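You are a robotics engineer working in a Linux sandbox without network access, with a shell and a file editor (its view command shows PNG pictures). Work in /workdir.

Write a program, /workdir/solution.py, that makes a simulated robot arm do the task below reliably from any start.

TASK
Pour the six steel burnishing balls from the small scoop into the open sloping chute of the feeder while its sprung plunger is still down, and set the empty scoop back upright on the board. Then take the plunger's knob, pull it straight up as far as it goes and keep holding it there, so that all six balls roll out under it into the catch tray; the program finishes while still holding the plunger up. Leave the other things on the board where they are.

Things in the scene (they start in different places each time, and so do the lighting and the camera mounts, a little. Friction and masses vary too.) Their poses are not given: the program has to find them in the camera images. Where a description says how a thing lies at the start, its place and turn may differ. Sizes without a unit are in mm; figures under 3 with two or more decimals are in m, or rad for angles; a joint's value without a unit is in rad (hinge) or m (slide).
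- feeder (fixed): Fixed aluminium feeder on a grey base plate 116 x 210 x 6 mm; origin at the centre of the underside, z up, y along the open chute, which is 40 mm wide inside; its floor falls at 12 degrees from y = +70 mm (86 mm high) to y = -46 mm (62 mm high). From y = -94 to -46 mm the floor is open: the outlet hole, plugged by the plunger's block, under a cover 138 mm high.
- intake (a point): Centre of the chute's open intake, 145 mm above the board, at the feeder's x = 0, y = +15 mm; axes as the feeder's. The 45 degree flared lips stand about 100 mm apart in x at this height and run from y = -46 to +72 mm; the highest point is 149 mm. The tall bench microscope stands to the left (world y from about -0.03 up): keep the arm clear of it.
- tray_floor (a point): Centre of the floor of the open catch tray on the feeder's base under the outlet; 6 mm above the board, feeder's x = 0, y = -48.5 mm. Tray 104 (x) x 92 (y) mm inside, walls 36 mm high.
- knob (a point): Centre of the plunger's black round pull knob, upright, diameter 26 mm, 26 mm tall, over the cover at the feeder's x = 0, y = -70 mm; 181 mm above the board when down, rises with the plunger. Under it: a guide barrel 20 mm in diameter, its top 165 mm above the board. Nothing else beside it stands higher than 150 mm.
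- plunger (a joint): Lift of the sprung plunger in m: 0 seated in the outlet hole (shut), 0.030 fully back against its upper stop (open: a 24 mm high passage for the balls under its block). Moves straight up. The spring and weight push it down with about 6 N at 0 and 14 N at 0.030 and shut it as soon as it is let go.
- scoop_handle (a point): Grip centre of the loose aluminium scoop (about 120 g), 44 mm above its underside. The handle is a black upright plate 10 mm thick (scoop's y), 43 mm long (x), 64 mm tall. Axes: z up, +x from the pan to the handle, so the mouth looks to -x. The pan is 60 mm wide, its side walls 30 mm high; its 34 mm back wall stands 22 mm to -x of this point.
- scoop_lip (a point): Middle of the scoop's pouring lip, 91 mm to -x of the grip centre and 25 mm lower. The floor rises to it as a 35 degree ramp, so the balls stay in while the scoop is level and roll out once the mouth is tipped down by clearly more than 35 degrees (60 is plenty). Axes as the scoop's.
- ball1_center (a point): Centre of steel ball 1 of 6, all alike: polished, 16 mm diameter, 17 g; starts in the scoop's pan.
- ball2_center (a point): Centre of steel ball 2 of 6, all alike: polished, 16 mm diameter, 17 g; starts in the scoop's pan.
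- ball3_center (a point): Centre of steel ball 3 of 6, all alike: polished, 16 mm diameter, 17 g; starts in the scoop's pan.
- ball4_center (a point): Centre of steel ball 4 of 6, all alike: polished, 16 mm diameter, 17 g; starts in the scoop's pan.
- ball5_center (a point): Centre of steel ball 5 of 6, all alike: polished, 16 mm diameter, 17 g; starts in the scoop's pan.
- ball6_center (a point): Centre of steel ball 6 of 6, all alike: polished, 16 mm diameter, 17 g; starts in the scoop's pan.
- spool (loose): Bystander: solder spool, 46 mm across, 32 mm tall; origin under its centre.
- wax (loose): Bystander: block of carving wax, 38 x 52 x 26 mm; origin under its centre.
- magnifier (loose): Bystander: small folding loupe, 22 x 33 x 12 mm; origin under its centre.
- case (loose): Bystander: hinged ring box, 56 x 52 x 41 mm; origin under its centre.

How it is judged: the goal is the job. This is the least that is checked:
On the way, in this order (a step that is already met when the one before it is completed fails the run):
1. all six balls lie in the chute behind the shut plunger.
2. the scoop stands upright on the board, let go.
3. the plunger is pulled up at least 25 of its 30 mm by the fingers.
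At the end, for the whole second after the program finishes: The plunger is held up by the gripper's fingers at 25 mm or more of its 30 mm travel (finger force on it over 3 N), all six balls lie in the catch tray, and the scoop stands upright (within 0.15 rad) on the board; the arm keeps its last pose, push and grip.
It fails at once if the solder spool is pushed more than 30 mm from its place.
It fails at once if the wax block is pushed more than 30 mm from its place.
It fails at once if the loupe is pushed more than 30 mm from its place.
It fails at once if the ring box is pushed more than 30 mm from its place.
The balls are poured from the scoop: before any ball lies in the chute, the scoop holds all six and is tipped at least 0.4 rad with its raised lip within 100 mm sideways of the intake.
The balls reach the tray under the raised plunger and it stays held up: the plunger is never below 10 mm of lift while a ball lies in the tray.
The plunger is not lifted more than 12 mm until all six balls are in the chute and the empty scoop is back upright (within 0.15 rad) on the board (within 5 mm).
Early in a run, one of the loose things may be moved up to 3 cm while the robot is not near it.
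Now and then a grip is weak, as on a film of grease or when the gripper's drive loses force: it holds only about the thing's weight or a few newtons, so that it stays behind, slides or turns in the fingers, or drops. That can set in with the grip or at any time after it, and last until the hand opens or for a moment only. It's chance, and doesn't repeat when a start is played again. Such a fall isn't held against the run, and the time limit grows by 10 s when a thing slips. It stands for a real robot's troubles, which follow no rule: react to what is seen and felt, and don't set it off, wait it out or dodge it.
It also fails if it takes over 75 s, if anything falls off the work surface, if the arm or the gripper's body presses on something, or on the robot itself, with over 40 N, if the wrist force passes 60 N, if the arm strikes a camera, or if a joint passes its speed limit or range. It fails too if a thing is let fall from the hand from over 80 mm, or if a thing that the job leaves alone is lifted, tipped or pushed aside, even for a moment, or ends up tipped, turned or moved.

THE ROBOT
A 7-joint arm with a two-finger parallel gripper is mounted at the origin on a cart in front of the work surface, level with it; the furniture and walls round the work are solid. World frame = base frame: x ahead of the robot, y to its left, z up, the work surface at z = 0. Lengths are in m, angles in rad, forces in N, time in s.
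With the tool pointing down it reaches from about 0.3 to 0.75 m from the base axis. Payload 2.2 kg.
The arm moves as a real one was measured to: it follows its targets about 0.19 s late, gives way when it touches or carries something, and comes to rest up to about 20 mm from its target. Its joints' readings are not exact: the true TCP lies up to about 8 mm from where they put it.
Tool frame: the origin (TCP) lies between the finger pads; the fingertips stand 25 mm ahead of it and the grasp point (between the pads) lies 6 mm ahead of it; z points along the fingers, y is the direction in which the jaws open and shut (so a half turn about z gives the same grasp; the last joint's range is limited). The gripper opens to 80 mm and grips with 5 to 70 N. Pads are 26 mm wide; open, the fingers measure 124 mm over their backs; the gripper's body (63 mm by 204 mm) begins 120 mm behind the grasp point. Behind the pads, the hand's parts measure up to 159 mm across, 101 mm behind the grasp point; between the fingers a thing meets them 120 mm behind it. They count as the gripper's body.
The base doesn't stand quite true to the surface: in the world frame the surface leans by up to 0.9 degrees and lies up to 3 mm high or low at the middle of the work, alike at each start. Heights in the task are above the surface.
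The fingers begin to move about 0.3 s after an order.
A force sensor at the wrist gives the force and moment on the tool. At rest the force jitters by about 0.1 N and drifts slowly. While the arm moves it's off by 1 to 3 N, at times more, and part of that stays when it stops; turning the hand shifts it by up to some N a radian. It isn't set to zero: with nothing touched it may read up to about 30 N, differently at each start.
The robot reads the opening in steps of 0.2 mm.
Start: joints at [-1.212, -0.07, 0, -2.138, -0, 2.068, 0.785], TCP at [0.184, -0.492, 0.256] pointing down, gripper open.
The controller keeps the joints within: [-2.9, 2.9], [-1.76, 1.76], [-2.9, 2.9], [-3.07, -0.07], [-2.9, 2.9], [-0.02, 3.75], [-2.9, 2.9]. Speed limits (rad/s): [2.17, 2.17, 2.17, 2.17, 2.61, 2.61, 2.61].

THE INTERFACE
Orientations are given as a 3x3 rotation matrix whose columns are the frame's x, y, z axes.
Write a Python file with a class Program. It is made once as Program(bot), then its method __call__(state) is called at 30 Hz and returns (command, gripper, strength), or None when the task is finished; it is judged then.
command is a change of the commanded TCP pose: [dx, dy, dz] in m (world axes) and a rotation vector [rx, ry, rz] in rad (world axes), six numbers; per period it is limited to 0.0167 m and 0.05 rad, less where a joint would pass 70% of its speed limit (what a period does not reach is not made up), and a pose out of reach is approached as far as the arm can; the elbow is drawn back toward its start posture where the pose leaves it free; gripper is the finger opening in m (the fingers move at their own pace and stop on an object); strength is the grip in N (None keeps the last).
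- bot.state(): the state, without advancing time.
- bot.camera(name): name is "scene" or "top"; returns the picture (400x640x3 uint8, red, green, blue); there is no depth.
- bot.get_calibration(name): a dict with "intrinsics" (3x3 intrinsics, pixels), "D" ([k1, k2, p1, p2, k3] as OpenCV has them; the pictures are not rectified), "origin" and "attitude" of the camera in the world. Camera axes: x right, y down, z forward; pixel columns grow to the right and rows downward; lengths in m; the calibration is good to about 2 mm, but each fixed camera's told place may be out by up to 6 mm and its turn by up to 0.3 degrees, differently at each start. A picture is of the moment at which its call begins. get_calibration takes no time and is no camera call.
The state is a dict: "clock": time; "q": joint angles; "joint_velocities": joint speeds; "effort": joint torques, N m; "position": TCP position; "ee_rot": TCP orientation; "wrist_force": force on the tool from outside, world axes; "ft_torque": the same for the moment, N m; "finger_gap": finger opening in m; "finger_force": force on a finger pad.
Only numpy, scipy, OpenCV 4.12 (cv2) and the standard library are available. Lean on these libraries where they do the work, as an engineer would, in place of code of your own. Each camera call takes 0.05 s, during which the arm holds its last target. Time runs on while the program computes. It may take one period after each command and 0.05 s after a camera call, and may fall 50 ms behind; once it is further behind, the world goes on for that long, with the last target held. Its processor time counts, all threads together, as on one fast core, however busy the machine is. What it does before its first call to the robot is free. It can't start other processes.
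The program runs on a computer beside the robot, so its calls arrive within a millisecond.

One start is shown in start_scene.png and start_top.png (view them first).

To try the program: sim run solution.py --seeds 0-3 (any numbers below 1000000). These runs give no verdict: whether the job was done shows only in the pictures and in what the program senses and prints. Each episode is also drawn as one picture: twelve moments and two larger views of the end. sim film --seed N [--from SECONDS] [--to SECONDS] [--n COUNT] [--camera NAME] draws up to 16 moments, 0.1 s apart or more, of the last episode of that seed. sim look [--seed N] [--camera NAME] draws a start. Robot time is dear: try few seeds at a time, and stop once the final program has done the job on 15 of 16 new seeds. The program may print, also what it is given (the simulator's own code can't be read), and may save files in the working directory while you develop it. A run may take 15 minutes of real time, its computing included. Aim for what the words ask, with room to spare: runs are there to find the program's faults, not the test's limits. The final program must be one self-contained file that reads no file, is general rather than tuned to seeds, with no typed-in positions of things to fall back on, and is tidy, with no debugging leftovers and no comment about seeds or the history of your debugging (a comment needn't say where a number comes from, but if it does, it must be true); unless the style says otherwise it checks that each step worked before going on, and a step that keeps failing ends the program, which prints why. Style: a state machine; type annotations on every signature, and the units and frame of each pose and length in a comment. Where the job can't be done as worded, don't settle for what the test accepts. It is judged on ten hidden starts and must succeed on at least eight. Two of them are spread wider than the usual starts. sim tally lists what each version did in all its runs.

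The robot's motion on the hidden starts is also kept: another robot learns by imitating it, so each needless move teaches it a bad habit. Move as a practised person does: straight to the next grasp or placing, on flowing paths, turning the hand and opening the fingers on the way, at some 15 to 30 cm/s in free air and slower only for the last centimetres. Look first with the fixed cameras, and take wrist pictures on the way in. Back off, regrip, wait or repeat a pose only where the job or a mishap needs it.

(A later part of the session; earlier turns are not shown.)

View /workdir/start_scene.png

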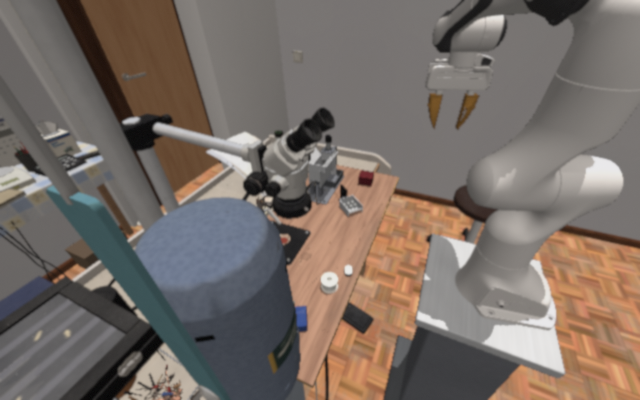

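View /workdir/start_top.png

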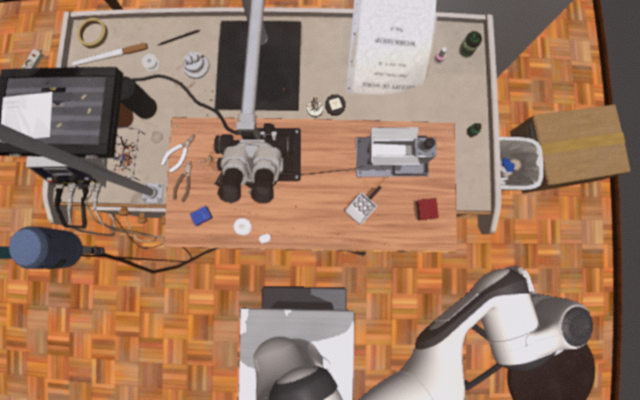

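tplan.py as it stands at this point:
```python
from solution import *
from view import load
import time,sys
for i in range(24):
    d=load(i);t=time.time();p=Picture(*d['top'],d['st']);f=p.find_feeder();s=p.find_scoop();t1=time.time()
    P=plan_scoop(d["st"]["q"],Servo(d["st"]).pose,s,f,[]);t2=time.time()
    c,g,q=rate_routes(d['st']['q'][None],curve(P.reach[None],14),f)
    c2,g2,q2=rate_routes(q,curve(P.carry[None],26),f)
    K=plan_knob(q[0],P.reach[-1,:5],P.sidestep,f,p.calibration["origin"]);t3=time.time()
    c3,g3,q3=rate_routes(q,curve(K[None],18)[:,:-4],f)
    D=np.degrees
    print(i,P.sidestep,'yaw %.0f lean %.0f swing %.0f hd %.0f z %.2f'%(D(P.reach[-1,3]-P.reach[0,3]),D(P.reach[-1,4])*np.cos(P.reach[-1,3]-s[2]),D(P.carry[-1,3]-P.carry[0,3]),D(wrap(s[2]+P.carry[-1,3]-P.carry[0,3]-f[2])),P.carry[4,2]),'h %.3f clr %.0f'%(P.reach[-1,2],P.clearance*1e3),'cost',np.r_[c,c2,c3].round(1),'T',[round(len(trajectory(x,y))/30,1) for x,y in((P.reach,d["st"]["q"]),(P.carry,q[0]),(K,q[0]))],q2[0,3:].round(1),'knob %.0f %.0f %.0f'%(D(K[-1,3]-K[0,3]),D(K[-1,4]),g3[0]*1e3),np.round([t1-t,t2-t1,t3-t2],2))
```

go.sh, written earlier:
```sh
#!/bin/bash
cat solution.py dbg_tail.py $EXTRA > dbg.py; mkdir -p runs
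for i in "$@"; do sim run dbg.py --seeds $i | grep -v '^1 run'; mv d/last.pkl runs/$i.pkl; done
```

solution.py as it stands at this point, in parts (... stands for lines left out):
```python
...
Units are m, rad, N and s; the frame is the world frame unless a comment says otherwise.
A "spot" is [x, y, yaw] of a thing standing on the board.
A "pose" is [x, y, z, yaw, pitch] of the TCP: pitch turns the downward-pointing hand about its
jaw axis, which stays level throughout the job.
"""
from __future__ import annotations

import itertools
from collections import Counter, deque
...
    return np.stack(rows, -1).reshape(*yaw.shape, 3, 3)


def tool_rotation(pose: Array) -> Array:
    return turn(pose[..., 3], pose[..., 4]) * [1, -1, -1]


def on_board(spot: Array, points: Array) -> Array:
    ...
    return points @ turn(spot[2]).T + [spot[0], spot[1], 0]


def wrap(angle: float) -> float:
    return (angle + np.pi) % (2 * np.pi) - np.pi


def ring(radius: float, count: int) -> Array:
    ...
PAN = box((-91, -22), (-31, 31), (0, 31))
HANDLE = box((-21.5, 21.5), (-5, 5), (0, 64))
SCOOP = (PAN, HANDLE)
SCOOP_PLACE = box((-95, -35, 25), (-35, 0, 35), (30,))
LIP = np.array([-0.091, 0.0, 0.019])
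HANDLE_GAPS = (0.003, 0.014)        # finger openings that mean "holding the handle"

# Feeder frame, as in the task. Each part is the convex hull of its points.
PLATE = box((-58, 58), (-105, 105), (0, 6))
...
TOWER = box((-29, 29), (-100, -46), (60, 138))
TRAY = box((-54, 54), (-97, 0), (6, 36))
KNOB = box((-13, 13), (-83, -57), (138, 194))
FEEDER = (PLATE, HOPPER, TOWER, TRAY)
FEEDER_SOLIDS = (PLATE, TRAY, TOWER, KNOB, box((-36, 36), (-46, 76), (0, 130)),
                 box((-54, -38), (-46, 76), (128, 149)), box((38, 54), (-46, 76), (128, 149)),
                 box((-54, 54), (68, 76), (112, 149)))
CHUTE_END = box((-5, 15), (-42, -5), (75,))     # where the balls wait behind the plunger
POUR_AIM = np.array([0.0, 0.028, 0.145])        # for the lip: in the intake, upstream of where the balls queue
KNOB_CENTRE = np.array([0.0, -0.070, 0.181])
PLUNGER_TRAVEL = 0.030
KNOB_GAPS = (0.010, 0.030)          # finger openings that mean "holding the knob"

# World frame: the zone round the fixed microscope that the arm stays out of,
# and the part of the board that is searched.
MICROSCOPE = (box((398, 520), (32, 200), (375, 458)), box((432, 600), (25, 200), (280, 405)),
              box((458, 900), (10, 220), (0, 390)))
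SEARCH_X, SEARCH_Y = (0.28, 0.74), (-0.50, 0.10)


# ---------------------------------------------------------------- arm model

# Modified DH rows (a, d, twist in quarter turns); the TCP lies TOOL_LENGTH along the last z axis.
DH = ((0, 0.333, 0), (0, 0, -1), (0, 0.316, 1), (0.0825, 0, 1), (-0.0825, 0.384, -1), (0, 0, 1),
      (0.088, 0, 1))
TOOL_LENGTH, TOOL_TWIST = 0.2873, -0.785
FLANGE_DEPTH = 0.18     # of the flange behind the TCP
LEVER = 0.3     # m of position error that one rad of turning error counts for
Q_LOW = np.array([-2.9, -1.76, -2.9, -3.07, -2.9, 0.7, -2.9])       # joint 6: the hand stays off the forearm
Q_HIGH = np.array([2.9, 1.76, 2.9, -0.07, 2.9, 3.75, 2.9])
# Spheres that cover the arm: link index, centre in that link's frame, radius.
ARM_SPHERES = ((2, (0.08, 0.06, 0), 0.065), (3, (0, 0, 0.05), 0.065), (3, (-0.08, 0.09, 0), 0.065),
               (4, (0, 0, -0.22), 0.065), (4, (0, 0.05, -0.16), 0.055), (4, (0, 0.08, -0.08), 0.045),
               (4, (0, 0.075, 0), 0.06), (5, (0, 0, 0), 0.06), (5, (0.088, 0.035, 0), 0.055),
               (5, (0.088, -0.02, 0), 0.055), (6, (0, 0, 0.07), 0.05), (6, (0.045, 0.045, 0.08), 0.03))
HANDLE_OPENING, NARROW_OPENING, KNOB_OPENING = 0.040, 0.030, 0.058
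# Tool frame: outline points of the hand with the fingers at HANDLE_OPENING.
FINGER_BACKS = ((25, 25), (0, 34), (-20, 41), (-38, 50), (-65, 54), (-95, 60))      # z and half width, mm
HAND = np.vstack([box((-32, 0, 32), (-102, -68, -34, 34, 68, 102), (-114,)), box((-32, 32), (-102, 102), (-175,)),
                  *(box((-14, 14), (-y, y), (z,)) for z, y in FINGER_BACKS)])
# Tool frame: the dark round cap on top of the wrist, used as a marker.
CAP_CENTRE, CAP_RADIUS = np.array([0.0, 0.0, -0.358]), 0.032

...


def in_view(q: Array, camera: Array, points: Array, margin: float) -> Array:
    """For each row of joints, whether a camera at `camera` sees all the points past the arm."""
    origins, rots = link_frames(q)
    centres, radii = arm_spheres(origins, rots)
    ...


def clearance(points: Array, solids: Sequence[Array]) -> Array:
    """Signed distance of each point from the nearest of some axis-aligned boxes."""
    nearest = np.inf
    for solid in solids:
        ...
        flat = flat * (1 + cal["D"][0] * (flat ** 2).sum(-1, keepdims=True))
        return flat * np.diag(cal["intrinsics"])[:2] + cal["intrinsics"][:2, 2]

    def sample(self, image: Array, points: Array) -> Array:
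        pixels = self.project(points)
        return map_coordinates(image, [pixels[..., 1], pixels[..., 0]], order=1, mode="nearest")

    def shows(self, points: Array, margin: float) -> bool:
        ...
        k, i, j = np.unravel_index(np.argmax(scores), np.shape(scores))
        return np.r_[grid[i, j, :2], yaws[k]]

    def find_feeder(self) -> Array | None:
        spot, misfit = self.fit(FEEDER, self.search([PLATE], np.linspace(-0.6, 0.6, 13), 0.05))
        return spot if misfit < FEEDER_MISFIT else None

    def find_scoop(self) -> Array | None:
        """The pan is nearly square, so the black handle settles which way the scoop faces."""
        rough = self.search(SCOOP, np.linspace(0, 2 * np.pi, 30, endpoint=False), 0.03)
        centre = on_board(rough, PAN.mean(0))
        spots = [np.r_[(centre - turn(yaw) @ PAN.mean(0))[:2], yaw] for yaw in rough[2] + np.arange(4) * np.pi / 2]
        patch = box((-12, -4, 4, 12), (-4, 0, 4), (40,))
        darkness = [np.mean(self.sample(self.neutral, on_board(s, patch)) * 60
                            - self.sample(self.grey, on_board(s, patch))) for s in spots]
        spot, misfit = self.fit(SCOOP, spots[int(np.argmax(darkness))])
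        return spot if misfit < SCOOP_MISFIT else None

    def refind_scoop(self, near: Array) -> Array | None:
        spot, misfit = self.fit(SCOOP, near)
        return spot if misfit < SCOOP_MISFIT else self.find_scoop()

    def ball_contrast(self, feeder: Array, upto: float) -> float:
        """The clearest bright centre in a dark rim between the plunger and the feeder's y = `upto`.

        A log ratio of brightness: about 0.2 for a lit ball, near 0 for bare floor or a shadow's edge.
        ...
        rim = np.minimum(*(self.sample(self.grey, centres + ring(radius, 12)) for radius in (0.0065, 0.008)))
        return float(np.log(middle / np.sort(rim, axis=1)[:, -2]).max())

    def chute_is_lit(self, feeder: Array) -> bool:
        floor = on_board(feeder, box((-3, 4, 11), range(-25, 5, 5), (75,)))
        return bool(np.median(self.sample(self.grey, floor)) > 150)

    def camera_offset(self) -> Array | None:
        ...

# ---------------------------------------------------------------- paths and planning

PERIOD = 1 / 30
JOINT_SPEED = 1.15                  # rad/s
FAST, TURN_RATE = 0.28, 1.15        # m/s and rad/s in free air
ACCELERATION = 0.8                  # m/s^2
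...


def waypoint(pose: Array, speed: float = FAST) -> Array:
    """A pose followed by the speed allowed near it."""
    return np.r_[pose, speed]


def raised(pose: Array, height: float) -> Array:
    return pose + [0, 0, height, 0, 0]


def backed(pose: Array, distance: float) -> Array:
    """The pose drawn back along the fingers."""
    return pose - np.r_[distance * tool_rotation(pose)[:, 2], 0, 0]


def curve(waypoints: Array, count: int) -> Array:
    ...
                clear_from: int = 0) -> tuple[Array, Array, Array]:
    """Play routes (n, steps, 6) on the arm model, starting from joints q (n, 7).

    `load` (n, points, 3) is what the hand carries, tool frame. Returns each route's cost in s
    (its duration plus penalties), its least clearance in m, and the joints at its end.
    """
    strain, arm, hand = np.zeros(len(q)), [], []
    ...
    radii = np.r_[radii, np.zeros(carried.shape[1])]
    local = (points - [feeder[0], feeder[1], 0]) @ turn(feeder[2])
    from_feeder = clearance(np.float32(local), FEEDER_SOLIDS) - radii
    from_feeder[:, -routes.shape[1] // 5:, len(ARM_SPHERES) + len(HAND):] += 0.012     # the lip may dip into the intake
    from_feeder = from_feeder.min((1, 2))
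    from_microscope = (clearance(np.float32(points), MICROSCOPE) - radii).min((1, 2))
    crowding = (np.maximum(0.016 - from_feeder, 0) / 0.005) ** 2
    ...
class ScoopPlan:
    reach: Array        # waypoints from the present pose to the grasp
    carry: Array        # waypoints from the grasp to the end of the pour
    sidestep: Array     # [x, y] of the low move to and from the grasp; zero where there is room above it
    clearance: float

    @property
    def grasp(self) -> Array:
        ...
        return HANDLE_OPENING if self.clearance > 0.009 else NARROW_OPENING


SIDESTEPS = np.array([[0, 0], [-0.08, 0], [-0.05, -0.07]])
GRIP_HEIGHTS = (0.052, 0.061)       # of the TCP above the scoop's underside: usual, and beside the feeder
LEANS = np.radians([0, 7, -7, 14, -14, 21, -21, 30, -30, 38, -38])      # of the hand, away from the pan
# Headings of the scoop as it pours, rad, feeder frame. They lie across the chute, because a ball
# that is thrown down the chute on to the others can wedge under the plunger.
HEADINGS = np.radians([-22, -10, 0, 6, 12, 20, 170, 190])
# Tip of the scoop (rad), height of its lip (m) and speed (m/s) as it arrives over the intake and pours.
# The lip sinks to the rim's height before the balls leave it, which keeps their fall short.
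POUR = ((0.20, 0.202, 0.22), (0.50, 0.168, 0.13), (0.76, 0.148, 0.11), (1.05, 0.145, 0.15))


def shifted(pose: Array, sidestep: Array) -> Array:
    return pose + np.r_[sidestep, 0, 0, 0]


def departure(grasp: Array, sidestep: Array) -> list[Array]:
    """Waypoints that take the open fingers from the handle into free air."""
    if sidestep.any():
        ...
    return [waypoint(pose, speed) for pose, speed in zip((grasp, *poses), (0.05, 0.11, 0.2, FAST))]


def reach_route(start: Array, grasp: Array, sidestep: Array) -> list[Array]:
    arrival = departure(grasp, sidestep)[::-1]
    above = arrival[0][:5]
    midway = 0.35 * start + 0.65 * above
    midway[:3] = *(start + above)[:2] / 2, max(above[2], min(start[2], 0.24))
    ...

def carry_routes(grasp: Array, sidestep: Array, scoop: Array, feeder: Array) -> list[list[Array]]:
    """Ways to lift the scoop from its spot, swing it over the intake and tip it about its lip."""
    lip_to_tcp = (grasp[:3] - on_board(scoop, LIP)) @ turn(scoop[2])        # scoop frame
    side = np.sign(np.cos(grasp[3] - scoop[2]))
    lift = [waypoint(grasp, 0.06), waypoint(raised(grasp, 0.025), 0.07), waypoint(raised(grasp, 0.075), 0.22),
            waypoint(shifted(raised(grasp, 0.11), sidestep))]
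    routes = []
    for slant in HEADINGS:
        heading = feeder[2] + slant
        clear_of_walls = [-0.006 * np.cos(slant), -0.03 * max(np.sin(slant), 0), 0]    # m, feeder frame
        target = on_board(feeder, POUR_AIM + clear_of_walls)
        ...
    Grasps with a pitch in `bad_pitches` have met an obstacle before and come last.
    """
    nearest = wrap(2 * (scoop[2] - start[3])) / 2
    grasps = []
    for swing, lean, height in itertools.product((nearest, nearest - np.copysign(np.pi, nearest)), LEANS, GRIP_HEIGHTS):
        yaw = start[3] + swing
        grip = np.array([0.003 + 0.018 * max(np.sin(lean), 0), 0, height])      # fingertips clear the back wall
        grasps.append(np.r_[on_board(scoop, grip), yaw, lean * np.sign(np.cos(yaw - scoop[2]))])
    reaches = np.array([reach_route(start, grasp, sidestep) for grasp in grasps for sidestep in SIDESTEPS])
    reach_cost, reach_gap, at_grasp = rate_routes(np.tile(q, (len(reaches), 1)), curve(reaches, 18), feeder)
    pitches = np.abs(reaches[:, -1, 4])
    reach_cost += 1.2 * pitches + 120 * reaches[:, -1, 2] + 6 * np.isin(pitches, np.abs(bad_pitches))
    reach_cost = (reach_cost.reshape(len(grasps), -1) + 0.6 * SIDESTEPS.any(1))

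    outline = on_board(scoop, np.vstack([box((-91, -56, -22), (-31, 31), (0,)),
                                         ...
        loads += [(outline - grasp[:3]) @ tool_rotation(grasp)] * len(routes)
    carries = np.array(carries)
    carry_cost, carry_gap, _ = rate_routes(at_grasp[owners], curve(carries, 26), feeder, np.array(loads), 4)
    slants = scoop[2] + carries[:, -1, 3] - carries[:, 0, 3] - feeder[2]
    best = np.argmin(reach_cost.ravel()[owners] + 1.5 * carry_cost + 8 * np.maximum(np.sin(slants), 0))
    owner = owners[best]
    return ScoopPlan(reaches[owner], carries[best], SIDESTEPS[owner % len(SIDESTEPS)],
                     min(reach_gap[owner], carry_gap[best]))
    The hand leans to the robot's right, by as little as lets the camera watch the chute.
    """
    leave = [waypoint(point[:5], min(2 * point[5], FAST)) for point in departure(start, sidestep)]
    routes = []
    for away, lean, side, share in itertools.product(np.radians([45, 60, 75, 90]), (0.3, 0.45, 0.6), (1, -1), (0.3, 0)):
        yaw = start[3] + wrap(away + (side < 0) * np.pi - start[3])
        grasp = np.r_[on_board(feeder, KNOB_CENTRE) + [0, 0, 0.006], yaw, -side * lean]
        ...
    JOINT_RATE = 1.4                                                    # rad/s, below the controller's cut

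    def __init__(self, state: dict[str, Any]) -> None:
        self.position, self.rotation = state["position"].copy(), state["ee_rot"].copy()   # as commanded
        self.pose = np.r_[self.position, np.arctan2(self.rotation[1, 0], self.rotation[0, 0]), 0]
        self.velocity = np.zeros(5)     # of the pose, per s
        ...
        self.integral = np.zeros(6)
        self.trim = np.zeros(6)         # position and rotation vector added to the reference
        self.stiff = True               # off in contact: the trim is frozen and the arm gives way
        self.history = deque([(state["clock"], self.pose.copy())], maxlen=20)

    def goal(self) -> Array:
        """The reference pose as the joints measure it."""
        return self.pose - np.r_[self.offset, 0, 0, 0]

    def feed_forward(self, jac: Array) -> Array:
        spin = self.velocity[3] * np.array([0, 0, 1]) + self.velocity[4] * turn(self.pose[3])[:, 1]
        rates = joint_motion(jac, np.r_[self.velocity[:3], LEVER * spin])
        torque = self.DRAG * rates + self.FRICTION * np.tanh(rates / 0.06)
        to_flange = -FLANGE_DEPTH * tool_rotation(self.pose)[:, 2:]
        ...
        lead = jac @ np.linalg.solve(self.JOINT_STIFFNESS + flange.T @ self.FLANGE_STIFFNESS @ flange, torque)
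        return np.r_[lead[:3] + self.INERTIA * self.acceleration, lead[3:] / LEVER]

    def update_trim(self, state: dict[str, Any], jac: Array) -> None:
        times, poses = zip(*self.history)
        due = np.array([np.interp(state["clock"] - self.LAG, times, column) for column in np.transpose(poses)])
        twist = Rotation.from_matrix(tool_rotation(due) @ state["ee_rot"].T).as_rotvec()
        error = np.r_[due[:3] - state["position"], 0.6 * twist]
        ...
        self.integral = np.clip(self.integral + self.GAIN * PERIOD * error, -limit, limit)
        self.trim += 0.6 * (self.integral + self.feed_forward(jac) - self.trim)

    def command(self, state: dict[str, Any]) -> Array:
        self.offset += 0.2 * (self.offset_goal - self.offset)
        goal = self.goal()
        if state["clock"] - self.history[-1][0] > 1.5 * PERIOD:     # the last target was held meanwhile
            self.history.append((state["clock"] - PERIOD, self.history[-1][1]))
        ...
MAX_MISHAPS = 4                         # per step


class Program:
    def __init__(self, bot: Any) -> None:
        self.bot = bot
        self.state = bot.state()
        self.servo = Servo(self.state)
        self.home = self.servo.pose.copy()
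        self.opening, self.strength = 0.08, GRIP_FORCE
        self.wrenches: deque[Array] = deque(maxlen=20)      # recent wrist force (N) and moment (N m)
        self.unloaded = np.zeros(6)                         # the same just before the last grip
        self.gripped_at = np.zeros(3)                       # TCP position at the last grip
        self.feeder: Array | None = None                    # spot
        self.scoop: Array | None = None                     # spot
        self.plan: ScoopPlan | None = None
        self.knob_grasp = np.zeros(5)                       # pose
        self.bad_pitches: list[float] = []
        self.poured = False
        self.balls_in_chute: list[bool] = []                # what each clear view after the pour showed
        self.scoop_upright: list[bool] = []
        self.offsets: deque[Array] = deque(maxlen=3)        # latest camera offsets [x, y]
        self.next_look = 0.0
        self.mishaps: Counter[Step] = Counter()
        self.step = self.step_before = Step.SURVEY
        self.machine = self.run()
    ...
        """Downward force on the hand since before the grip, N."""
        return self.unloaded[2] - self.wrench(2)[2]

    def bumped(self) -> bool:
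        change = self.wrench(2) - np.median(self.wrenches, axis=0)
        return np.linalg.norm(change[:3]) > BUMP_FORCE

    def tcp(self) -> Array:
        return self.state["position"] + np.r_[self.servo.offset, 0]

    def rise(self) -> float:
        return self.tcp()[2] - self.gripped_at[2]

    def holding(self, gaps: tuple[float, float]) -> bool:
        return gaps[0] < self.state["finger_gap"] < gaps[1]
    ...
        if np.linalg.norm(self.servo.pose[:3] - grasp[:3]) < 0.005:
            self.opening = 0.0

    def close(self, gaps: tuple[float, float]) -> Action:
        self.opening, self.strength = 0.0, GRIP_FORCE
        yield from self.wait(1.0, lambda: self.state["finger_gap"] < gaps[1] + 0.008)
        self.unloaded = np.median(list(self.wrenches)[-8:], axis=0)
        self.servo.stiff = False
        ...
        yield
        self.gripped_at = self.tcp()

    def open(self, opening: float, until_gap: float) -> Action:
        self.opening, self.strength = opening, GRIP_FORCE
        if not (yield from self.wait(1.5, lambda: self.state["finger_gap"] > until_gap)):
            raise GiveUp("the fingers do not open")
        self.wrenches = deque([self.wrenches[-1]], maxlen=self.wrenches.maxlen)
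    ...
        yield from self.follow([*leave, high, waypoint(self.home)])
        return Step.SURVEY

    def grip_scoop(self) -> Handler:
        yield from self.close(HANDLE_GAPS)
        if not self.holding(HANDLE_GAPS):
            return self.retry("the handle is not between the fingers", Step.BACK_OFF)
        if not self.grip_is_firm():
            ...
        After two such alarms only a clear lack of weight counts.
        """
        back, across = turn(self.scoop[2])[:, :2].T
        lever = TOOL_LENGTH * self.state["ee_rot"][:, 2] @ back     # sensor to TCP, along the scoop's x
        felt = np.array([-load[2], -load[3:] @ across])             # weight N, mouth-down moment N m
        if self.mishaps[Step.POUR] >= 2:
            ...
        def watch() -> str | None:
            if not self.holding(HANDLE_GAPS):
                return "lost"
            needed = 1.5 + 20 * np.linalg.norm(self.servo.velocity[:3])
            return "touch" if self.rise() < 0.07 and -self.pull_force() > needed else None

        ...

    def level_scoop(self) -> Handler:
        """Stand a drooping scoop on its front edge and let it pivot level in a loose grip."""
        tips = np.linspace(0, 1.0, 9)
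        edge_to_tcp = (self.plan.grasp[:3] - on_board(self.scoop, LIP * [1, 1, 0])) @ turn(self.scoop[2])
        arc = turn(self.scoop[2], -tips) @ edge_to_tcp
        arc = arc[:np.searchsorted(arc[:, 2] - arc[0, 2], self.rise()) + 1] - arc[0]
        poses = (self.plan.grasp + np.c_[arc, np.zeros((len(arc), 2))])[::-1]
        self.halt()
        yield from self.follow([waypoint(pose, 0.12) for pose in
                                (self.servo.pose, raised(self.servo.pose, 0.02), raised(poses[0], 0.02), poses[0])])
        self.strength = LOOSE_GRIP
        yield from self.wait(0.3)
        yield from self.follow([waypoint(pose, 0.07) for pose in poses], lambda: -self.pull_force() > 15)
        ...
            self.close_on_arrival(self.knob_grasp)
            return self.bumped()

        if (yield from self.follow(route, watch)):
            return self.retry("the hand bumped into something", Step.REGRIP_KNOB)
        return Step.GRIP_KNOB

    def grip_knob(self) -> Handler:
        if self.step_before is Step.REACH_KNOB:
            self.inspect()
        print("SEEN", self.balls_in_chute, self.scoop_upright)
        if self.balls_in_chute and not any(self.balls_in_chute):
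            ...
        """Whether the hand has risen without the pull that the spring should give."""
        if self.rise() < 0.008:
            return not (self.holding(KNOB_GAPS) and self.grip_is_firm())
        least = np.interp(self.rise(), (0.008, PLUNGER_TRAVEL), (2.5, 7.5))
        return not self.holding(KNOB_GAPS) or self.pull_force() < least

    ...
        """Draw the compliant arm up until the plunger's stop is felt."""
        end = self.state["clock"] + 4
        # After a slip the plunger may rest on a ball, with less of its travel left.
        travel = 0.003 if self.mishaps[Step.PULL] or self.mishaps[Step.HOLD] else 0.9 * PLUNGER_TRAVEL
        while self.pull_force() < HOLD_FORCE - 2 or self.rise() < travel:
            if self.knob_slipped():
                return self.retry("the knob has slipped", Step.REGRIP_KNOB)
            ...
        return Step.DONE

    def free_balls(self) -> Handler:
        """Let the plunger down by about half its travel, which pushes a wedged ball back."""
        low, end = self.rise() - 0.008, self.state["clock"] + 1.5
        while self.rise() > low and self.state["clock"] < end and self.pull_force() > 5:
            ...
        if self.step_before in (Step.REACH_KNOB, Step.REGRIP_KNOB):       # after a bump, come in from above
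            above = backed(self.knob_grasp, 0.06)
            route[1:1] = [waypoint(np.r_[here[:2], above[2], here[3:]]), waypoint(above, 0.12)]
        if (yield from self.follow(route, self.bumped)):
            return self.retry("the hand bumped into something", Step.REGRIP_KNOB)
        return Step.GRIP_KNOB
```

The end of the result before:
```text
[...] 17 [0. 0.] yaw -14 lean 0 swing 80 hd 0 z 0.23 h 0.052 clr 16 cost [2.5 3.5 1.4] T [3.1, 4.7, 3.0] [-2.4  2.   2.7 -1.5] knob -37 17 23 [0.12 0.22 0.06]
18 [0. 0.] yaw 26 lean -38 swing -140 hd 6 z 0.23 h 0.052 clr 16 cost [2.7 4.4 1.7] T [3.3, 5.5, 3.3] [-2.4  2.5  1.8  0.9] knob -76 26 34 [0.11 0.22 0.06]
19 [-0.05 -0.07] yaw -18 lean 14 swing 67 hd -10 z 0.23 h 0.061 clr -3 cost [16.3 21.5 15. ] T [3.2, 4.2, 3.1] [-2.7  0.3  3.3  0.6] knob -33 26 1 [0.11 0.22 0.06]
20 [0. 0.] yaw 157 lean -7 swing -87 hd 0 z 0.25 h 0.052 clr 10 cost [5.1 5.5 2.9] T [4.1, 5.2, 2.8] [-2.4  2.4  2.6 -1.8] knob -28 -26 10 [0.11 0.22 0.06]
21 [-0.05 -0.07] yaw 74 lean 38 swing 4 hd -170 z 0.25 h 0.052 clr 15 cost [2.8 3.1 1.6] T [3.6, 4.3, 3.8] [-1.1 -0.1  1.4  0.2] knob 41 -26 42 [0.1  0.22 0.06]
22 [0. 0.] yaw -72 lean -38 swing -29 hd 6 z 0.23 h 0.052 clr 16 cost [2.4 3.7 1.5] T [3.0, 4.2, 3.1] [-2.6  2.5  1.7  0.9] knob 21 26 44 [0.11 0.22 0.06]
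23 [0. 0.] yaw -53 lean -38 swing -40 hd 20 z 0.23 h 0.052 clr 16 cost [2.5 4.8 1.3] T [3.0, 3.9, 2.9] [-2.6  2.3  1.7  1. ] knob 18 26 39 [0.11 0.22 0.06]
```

```bash
cd /workdir && python3 - <<'E'
import re
s=open('solution.py').read()
def rep(a,b):
    global s
    assert s.count(a)==1,a
    s=s.replace(a,b)
s=re.sub(r' *print\("(WEIGH|TOUCH|SEEN|HOLD)".*\n','',s)
rep("""    slants = scoop[2] + carries[:, -1, 3] - carries[:, 0, 3] - feeder[2]
    best = np.argmin(reach_cost.ravel()[owners] + 1.5 * carry_cost + 8 * np.maximum(np.sin(slants), 0))
""","""    down_chute = np.maximum(np.sin(scoop[2] + carries[:, -1, 3] - carries[:, 0, 3] - feeder[2]), 0)
    best = np.argmin(reach_cost.ravel()[owners] + 1.5 * carry_cost + 5.5 * down_chute)
""")
rep('''jaw axis, which stays level throughout the job.
"""''','''jaw axis, which stays level throughout the job.
A "waypoint" is a pose followed by the speed allowed near it, m/s.
Points of shapes are written in mm inside `box(...)`, which returns them in m.
"""''')
rep('''def tool_rotation(pose: Array) -> Array:
''','''def tool_rotation(pose: Array) -> Array:
    """Tool axes as columns, for poses of any shape."""
''')
rep('''def wrap(angle: float) -> float:
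''','''def wrap(angle: float) -> float:
    """The same angle between -pi and pi."""
''')
rep("""SCOOP_PLACE = box((-95, -35, 25), (-35, 0, 35), (30,))
LIP = np.array([-0.091, 0.0, 0.019])
HANDLE_GAPS = (0.003, 0.014)        # finger openings that mean "holding the handle"
""","""SCOOP_PLACE = box((-95, -35, 25), (-35, 0, 35), (30,))      # must be in view to find the scoop
LIP = np.array([-0.091, 0.0, 0.019])                        # m
HANDLE_GAPS = (0.003, 0.014)                                # m: finger openings that mean "holding the handle"
""")
rep("FEEDER = (PLATE, HOPPER, TOWER, TRAY)\nFEEDER_SOLIDS","FEEDER = (PLATE, HOPPER, TOWER, TRAY)\n# The same as boxes to keep clear of: the last four are the chute, its two rims and its end wall.\nFEEDER_SOLIDS")
rep("# for the lip: in the intake, upstream of where the balls queue","# m: for the lip, in the intake, upstream of where the balls queue")
rep("""KNOB_CENTRE = np.array([0.0, -0.070, 0.181])
PLUNGER_TRAVEL = 0.030
KNOB_GAPS = (0.010, 0.030)          # finger""","""KNOB_CENTRE = np.array([0.0, -0.070, 0.181])    # m, with the plunger down
PLUNGER_TRAVEL = 0.030                          # m
KNOB_GAPS = (0.010, 0.030)                      # m: finger""")
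rep("SEARCH_X, SEARCH_Y = (0.28, 0.74), (-0.50, 0.10)","SEARCH_X, SEARCH_Y = (0.28, 0.74), (-0.50, 0.10)    # m")
rep("# Modified DH rows (a, d, twist in quarter turns)","# Modified DH rows (a in m, d in m, twist in quarter turns)")
rep("""TOOL_LENGTH, TOOL_TWIST = 0.2873, -0.785
FLANGE_DEPTH = 0.18     # of the flange behind the TCP
LEVER = 0.3     # m of position error that one rad of turning error counts for
Q_LOW = np.array([-2.9, -1.76, -2.9, -3.07, -2.9, 0.7, -2.9])       # joint 6: the hand stays off the forearm
Q_HIGH = np.array([2.9, 1.76, 2.9, -0.07, 2.9, 3.75, 2.9])
# Spheres that cover the arm: link index, centre in that link's frame, radius.""","""TOOL_LENGTH, TOOL_TWIST = 0.2873, -0.785    # m and rad
FLANGE_DEPTH = 0.18                         # m from the TCP back to the flange
LEVER = 0.3                                 # m of position error that one rad of turning error counts for
# Joint ranges used in planning, rad. Joint 6's is narrowed to keep the hand off the forearm.
Q_LOW = np.array([-2.9, -1.76, -2.9, -3.07, -2.9, 0.7, -2.9])
Q_HIGH = np.array([2.9, 1.76, 2.9, -0.07, 2.9, 3.75, 2.9])
# Spheres that cover the arm: link index, centre in that link's frame (m), radius (m).""")
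rep("KNOB_OPENING = 0.040, 0.030, 0.058","KNOB_OPENING = 0.040, 0.030, 0.058      # m between the fingers")
rep("""HAND = np.vstack([box((-32, 0, 32), (-102, -68, -34, 34, 68, 102), (-114,)), box((-32, 32), (-102, 102), (-175,)),
""","""HAND = np.vstack([box((-32, 0, 32), (-102, -68, -34, 34, 68, 102), (-114,)),
                  box((-32, 32), (-102, 102), (-175,)),
""")
rep("# Tool frame: the dark round cap on top of the wrist, used as a marker.","# Tool frame, m: the dark round cap on top of the wrist, used as a marker.")
rep('''whether a camera at `camera` sees all the points past the arm."""''','''whether a camera at `camera` sees all the points `margin` m clear of the arm."""''')
rep('''"""Signed distance of each point from the nearest of some axis-aligned boxes."""''','''"""Signed distance in m of each point from the nearest of some boxes aligned with the points' frame."""''')
rep('''    def sample(self, image: Array, points: Array) -> Array:
''','''    def sample(self, image: Array, points: Array) -> Array:
        """Values of an image at world points."""
''')
rep('''    def find_feeder(self) -> Array | None:
''','''    def find_feeder(self) -> Array | None:
        """The feeder's spot, if its outline fits."""
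''')
rep('''"""The pan is nearly square, so the black handle settles which way the scoop faces."""''','''"""The upright scoop's spot. The pan is nearly square, so the black handle settles which way it faces."""''')
rep("(-4, 0, 4), (40,))\n","(-4, 0, 4), (40,))     # on the handle, scoop frame\n")
rep('''    def refind_scoop(self, near: Array) -> Array | None:
''','''    def refind_scoop(self, near: Array) -> Array | None:
        """The scoop's spot, looked for first at the spot `near`."""
''')
rep("the feeder's y = `upto`.","the feeder's y = `upto` m.")
rep('''    def chute_is_lit(self, feeder: Array) -> bool:
''','''    def chute_is_lit(self, feeder: Array) -> bool:
        """Whether the chute's floor is bright enough for any ball on it to show."""
''')
rep("PERIOD = 1 / 30\n","PERIOD = 1 / 30                     # s\n")
rep('''    """A pose followed by the speed allowed near it."""
''','')
rep('''def raised(pose: Array, height: float) -> Array:
''','''def raised(pose: Array, height: float) -> Array:
    """The pose moved up by `height` m."""
''')
rep('"""The pose drawn back along the fingers."""\n    return pose - np.r_[distance * tool_rotation(pose)[:, 2], 0, 0]\n',
    '"""The pose drawn back along the fingers by `distance` m."""\n    return pose - np.r_[distance * tool_rotation(pose)[:, 2], 0, 0]\n\n\ndef shifted(pose: Array, sidestep: Array) -> Array:\n    """The pose moved by [x, y] m."""\n    return pose + np.r_[sidestep, 0, 0, 0]\n')
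rep('''def shifted(pose: Array, sidestep: Array) -> Array:
    return pose + np.r_[sidestep, 0, 0, 0]


''','')
rep("""    `load` (n, points, 3) is what the hand carries, tool frame. Returns each route's cost in s
    (its duration plus penalties), its least clearance in m, and the joints at its end.""",
"""    `load` (n, points, 3) is what the hand carries, m, tool frame. Clearance counts from step
    `clear_from` on. Returns each route's cost in s (its duration plus penalties), its least
    clearance in m, and the joints at its end.""")
rep("""    from_feeder[:, -routes.shape[1] // 5:, len(ARM_SPHERES) + len(HAND):] += 0.012     # the lip may dip into the intake
""","""    # The boxes overstate the flared rims, between which the load dips at the end of its route.
    from_feeder[:, -routes.shape[1] // 5:, len(ARM_SPHERES) + len(HAND):] += 0.012
""")
rep("""    sidestep: Array     # [x, y] of the low move to and from the grasp; zero where there is room above it
    clearance: float
""","""    sidestep: Array     # [x, y] in m of the low move to and from the grasp; zero where there is room above it
    clearance: float    # m, the least on the way
""")
rep("""SIDESTEPS = np.array([[0, 0], [-0.08, 0], [-0.05, -0.07]])
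GRIP_HEIGHTS = (0.052, 0.061)       # of the TCP above the scoop's underside: usual, and beside the feeder
LEANS = np.radians([0, 7, -7, 14, -14, 21, -21, 30, -30, 38, -38])      # of the hand, away from the pan
""","""SIDESTEPS = np.array([[0, 0], [-0.08, 0], [-0.05, -0.07]])              # [x, y], m
GRIP_HEIGHTS = (0.052, 0.061)       # m, of the TCP above the scoop's underside: usual, and beside the feeder
LEANS = np.radians([0, 7, -7, 14, -14, 21, -21, 30, -30, 38, -38])      # rad, of the hand, away from the pan
""")
rep("""# Tip of the scoop (rad), height of its lip (m) and speed (m/s) as it arrives over the intake and pours.""",
    """# Tip of the scoop (rad), height of its lip above the board (m) and speed (m/s) through the pour.""")
rep('''def reach_route(start: Array, grasp: Array, sidestep: Array) -> list[Array]:
''','''def reach_route(start: Array, grasp: Array, sidestep: Array) -> list[Array]:
    """Waypoints from the pose `start` to the pose `grasp`."""
''')
rep("turn(scoop[2])        # scoop frame","turn(scoop[2])        # m, scoop frame")
rep("""    for swing, lean, height in itertools.product((nearest, nearest - np.copysign(np.pi, nearest)), LEANS, GRIP_HEIGHTS):
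        yaw = start[3] + swing
        grip = np.array([0.003 + 0.018 * max(np.sin(lean), 0), 0, height])      # fingertips clear the back wall
""","""    for swing, lean, height in itertools.product(swings, LEANS, GRIP_HEIGHTS):
        yaw = start[3] + swing
        grip = np.array([0.003 + 0.018 * max(np.sin(lean), 0), 0, height])      # m, scoop frame: clear of the pan
""")
rep("""    grasps = []
""","""    swings = (nearest, nearest - np.copysign(np.pi, nearest))       # rad: the two turns that square the jaws
    grasps = []
""")
rep("reach_cost = (reach_cost.reshape(len(grasps), -1) + 0.6 * SIDESTEPS.any(1))","reach_cost = reach_cost.reshape(len(grasps), -1) + 0.6 * SIDESTEPS.any(1)")
rep("""    routes = []
    for away, lean, side, share in itertools.product(np.radians([45, 60, 75, 90]), (0.3, 0.45, 0.6), (1, -1), (0.3, 0)):
""","""    bearings, leans = np.radians([45, 60, 75, 90]), (0.3, 0.45, 0.6)    # rad: where the fingers point, and how far
    routes = []
    for away, lean, side, share in itertools.product(bearings, leans, (1, -1), (0.3, 0)):
""")
a=s.index("        self.position, self.rotation = state");b=s.index("        self.history = deque(")
s=s[:a]+'''        # The TCP's position and axes as commanded so far, and the reference pose that the program sets.
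        self.position, self.rotation = state["position"].copy(), state["ee_rot"].copy()
        self.pose = np.r_[self.position, np.arctan2(self.rotation[1, 0], self.rotation[0, 0]), 0]
        self.velocity = np.zeros(5)         # of the pose, per s
        self.acceleration = np.zeros(3)     # of the position, m/s^2
        self.offset = np.zeros(2)           # [x, y] in m of the camera's world less the arm's, in use
        self.offset_goal = np.zeros(2)      # the same, as last measured
        self.trim = np.zeros(6)             # position (m) and rotation vector (rad) added to the reference
        self.integral = np.zeros(6)         # the part of the trim that comes from past errors
        self.stiff = True                   # off in contact: the trim is frozen and the arm gives way
'''+s[b:]
rep('''    def feed_forward(self, jac: Array) -> Array:
''','''    def feed_forward(self, jac: Array) -> Array:
        """The trim that the present motion needs against drag, friction and inertia."""
''')
rep('''    def update_trim(self, state: dict[str, Any], jac: Array) -> None:
''','''    def update_trim(self, state: dict[str, Any], jac: Array) -> None:
        """Integrate the error from where the reference was one lag ago."""
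''')
rep('''    def command(self, state: dict[str, Any]) -> Array:
''','''    def command(self, state: dict[str, Any]) -> Array:
        """This period's change of the commanded TCP pose."""
''')
rep('''class Program:
''','''class Program:
    """Each Step is handled by the method of the same name, which returns the next Step."""

''')
rep("self.home = self.servo.pose.copy()\n        self.opening, self.strength = 0.08, GRIP_FORCE\n",
    "self.home = self.servo.pose.copy()                  # pose\n        self.opening, self.strength = 0.08, GRIP_FORCE      # m and N, as ordered\n")
rep("# TCP position at the last grip","# TCP position at the last grip, m")
rep("self.bad_pitches: list[float] = []","self.bad_pitches: list[float] = []                  # rad, of grasps that met an obstacle")
rep("self.scoop_upright: list[bool] = []","self.scoop_upright: list[bool] = []                 # likewise")
rep("# latest camera offsets [x, y]","# latest camera offsets [x, y], m")
rep("        self.next_look = 0.0\n","        self.next_look = 0.0                                # s\n")
rep('''    def bumped(self) -> bool:
''','''    def bumped(self) -> bool:
        """Whether the wrist force has just jumped."""
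''')
rep('''    def tcp(self) -> Array:
''','''    def tcp(self) -> Array:
        """The measured TCP position in the camera's world, m."""
''')
rep('''    def rise(self) -> float:
''','''    def rise(self) -> float:
        """Height of the TCP above where it last gripped, m."""
''')
rep('''    def close(self, gaps: tuple[float, float]) -> Action:
''','''    def close(self, gaps: tuple[float, float]) -> Action:
        """Shut the fingers on a thing `gaps` m thick, zeroing the wrist sensor just before they touch."""
''')
rep('''    def open(self, opening: float, until_gap: float) -> Action:
''','''    def open(self, opening: float, until_gap: float) -> Action:
        """Order an opening and wait until the fingers have passed `until_gap`; both in m."""
''')
rep('''    def grip_scoop(self) -> Handler:
''','''    def grip_scoop(self) -> Handler:
        """Shut the fingers and check that they hold the handle."""
''')
rep('''    def grip_knob(self) -> Handler:
''','''    def grip_knob(self) -> Handler:
        """Check that the pour and the scoop allow it, then shut the fingers on the knob."""
''')
rep("# sensor to TCP, along the scoop's x","# m, sensor to TCP along the scoop's x")
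rep("""        edge_to_tcp = (self.plan.grasp[:3] - on_board(self.scoop, LIP * [1, 1, 0])) @ turn(self.scoop[2])
""","""        front_edge = on_board(self.scoop, LIP * [1, 1, 0])
        edge_to_tcp = (self.plan.grasp[:3] - front_edge) @ turn(self.scoop[2])      # m, scoop frame
""")
rep("tips = np.linspace(0, 1.0, 9)","tips = np.linspace(0, 1.0, 9)       # rad")
rep("""        yield from self.follow([waypoint(pose, 0.12) for pose in
                                (self.servo.pose, raised(self.servo.pose, 0.02), raised(poses[0], 0.02), poses[0])])
""","""        hop = (self.servo.pose, raised(self.servo.pose, 0.02), raised(poses[0], 0.02), poses[0])
        yield from self.follow([waypoint(pose, 0.12) for pose in hop])
""")
rep("""        if (yield from self.follow(route, watch)):
            return""","""        bumped = yield from self.follow(route, watch)
        if bumped:
            return""")
rep("""        if (yield from self.follow(route, self.bumped)):
            return""","""        bumped = yield from self.follow(route, self.bumped)
        if bumped:
            return""")
rep("Let the plunger down by about half its travel, which pushes a wedged ball back.","Let the plunger down by about a third of its travel, which dislodges a wedged ball.")
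rep("0.9 * PLUNGER_TRAVEL\n","0.9 * PLUNGER_TRAVEL     # m\n")
rep("least = np.interp(self.rise(), (0.008, PLUNGER_TRAVEL), (2.5, 7.5))","least = np.interp(self.rise(), (0.008, PLUNGER_TRAVEL), (2.5, 7.5))     # N")
rep("needed = 1.5 + 20 * np.linalg.norm(self.servo.velocity[:3])","needed = 1.5 + 20 * np.linalg.norm(self.servo.velocity[:3])     # N; the sensor errs more in motion")
open('solution.py','w').write(s)
E
awk 'length>118{print FILENAME":"FNR": "length}' solution.py; grep -n 'print(' solution.py; python3 - <<'E'
import ast,re
src=open('/workdir/solution.py').read();t=ast.parse(src)
for n in ast.walk(t):
    if isinstance(n,ast.FunctionDef):
        if n.returns is None or any(a.annotation is None and a.arg!='self' for a in n.args.args):print('annot',n.name)
names={x.id for n in t.body if isinstance(n,ast.Assign) for x in ast.walk(n.targets[0]) if isinstance(x,ast.Name)}|{a.asname or a.name for n in t.body if isinstance(n,(ast.Import,ast.ImportFrom)) for a in n.names}|{n.name for n in ast.walk(t) if isinstance(n,ast.FunctionDef)}
print([n for n in names if len(re.findall(r'\b'+n+r'\b',src))<2])
E
python3 tplan.py | cut -c1-130; cp x_c.py x_e.py; sed -i 's/^OFF=.*/OFF=(0,.048,0)/' x_e.py; EXTRA=x_e.py ./go.sh 4
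```

```text
686:            print("Done: the plunger is held at its upper stop.")
689:            print(f"Gave up in {self.step.name}: {reason}.")
702:        print(f"{self.state['clock']:.1f} s, {self.step.name}: {reason}.")
1048:            print("The arm hides the chute, so it was not seen to be empty.")
['regrip_knob', 'release', 'annotations', 'regrip_scoop', 'reach_knob', 'set_down', 'level_scoop', 'survey', 'grip_scoop', 'back_off', 'free_balls', '__call__', 'reach_scoop', 'grip_knob']
0 [0. 0.] yaw 26 lean 0 swing 52 hd 20 z 0.25 h 0.052 clr 16 cost [2.5 3.3 1.4] T [3.1, 4.4, 3.1] [-2.2  1.5  2.9 -1.4] knob -46 1
1 [0. 0.] yaw 8 lean -30 swing -108 hd 0 z 0.23 h 0.052 clr 16 cost [2.2 3.9 1.4] T [2.7, 4.8, 2.9] [-2.6  2.3  1.9  1.1] knob -44
2 [0. 0.] yaw -72 lean -38 swing -42 hd 6 z 0.23 h 0.052 clr 15 cost [2.6 3.1 1.4] T [3.2, 4.2, 3.0] [-2.5  2.6  1.8  0.9] knob 7 
3 [0. 0.] yaw 45 lean -30 swing -154 hd 0 z 0.23 h 0.052 clr 16 cost [2.2 4.6 1.9] T [2.8, 5.6, 3.6] [-2.4  2.3  2.   1.1] knob 84
4 [0. 0.] yaw -34 lean 7 swing 83 hd -10 z 0.23 h 0.052 clr 16 cost [2.1 3.7 1.3] T [2.6, 4.3, 2.8] [-2.4 -0.1  3.5  0.6] knob -32
5 [0. 0.] yaw -31 lean 30 swing 101 hd -10 z 0.25 h 0.052 clr 16 cost [2.2 4.  1.3] T [2.7, 4.8, 2.8] [-2.5  0.7  2.7 -0.1] knob -
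6 [0. 0.] yaw -22 lean 7 swing 79 hd -10 z 0.23 h 0.052 clr 16 cost [2.5 3.7 1.4] T [3.0, 4.2, 3.0] [-2.5  0.   3.5  0.5] knob -44
7 [0. 0.] yaw 82 lean -14 swing -19 hd 0 z 0.23 h 0.052 clr 16 cost [2.5 3.1 1.5] T [3.1, 4.6, 3.2] [-2.3  2.4  2.5 -2. ] knob 47 
8 [0. 0.] yaw -49 lean 0 swing 125 hd 0 z 0.23 h 0.052 clr 16 cost [2.1 4.2 1.3] T [2.8, 5.3, 2.8] [-2.5  2.   2.6 -1.5] knob -1 2
9 [0. 0.] yaw 49 lean -30 swing -153 hd 0 z 0.23 h 0.052 clr 16 cost [2.6 4.6 1.8] T [3.2, 5.7, 3.4] [-2.4  2.4  2.   1. ] knob -8
10 [0. 0.] yaw -63 lean -38 swing -43 hd 12 z 0.31 h 0.052 clr 16 cost [2.3 3.6 1.4] T [2.8, 4.8, 3.0] [-2.6  2.5  1.8  0.9] knob 
11 [0. 0.] yaw -30 lean 21 swing 66 hd -22 z 0.25 h 0.052 clr 16 cost [2.1 3.9 1.4] T [2.6, 4.5, 2.9] [-2.3 -0.8  3.   1.7] knob -
12 [0. 0.] yaw 50 lean -30 swing 32 hd 20 z 0.31 h 0.052 clr 16 cost [2.2 5.7 1.8] T [3.1, 5.3, 4.3] [-2.7  2.4  1.9 -2.1] knob -7
13 [0. 0.] yaw -61 lean -38 swing -50 hd 6 z 0.23 h 0.052 clr 16 cost [3.4 3.9 2.3] T [3.3, 4.3, 3.2] [-2.4  2.5  1.8  0.9] knob -
14 [0. 0.] yaw 52 lean -30 swing -158 hd 0 z 0.25 h 0.052 clr 16 cost [2.4 4.9 1.9] T [3.1, 5.9, 3.6] [-2.4  2.3  2.   1.1] knob 7
15 [0. 0.] yaw 148 lean 0 swing -77 hd 12 z 0.25 h 0.061 clr 8 cost [6.  6.3 3.9] T [4.0, 4.9, 2.8] [-2.3  2.   2.7 -1.5] knob -18
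16 [0. 0.] yaw -27 lean -38 swing -81 hd 6 z 0.31 h 0.052 clr 12 cost [2.3 3.9 1.3] T [2.9, 5.2, 2.9] [-2.6  2.6  1.7  0.9] knob -
17 [0. 0.] yaw -14 lean 0 swing 80 hd 0 z 0.23 h 0.052 clr 16 cost [2.5 3.5 1.4] T [3.1, 4.7, 3.0] [-2.4  2.   2.7 -1.5] knob -37 
18 [0. 0.] yaw 26 lean -38 swing -140 hd 6 z 0.23 h 0.052 clr 16 cost [2.7 4.4 1.7] T [3.3, 5.5, 3.3] [-2.4  2.5  1.8  0.9] knob -
19 [-0.05 -0.07] yaw -18 lean 14 swing 67 hd -10 z 0.23 h 0.061 clr -3 cost [16.3 21.5 15. ] T [3.2, 4.2, 3.1] [-2.7  0.3  3.3  0.
20 [0. 0.] yaw 157 lean -7 swing -87 hd 0 z 0.25 h 0.052 clr 10 cost [5.1 5.5 2.9] T [4.1, 5.2, 2.8] [-2.4  2.4  2.6 -1.8] knob -2
21 [-0.05 -0.07] yaw 74 lean 38 swing 4 hd -170 z 0.25 h 0.052 clr 15 cost [2.8 3.1 1.6] T [3.6, 4.3, 3.8] [-1.1 -0.1  1.4  0.2] k
22 [0. 0.] yaw -72 lean -38 swing -29 hd 6 z 0.23 h 0.052 clr 16 cost [2.4 3.7 1.5] T [3.0, 4.2, 3.1] [-2.6  2.5  1.7  0.9] knob 2
23 [0. 0.] yaw -53 lean -38 swing -40 hd 20 z 0.23 h 0.052 clr 16 cost [2.5 4.8 1.3] T [3.0, 3.9, 2.9] [-2.6  2.3  1.7  1. ] knob 
seed 4: ran (31.02 s, 0.73 s of it while the program computed)
  peaks (forces smoothed over 0.04 s; joint_speed as a share of its limit): {'wrist_N': 22.4, 'joint_speed': 0.7}
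  printed:
    4.94 GRIP_SCOOP gap 40.0 off [-8.   4.8] err [-2.2 -0.8 -2.1]
    5.7 s, GRIP_SCOOP: the handle is not between the fingers.
    5.71 BACK_OFF gap 0.4 off [-8.   4.8] err [-0. -0.  0.]
    13.65 GRIP_SCOOP gap 40.0 off [-8.1  2. ] err [0.6 1.2 0.8]
       POUR err [-0.1  0.6  0.5] gap 7.9
    23.85 RELEASE gap 7.9 off [-8.1  2. ] err [0. 0. 0.]
    27.12 GRIP_KNOB gap 56.9 off [-8.7  1.4] err [0.4 0.5 2.3]
       PULL err [ 2.5 -1.  -0.5] gap 22.2
    Done: the plunger is held at its upper stop.
    29.67 DONE gap 22.2 off [-8.7  1.4] err [ -4.7   1.6 -47.7]
seed 4 drawn, picture: /workdir/pics/film_63_4.png
```

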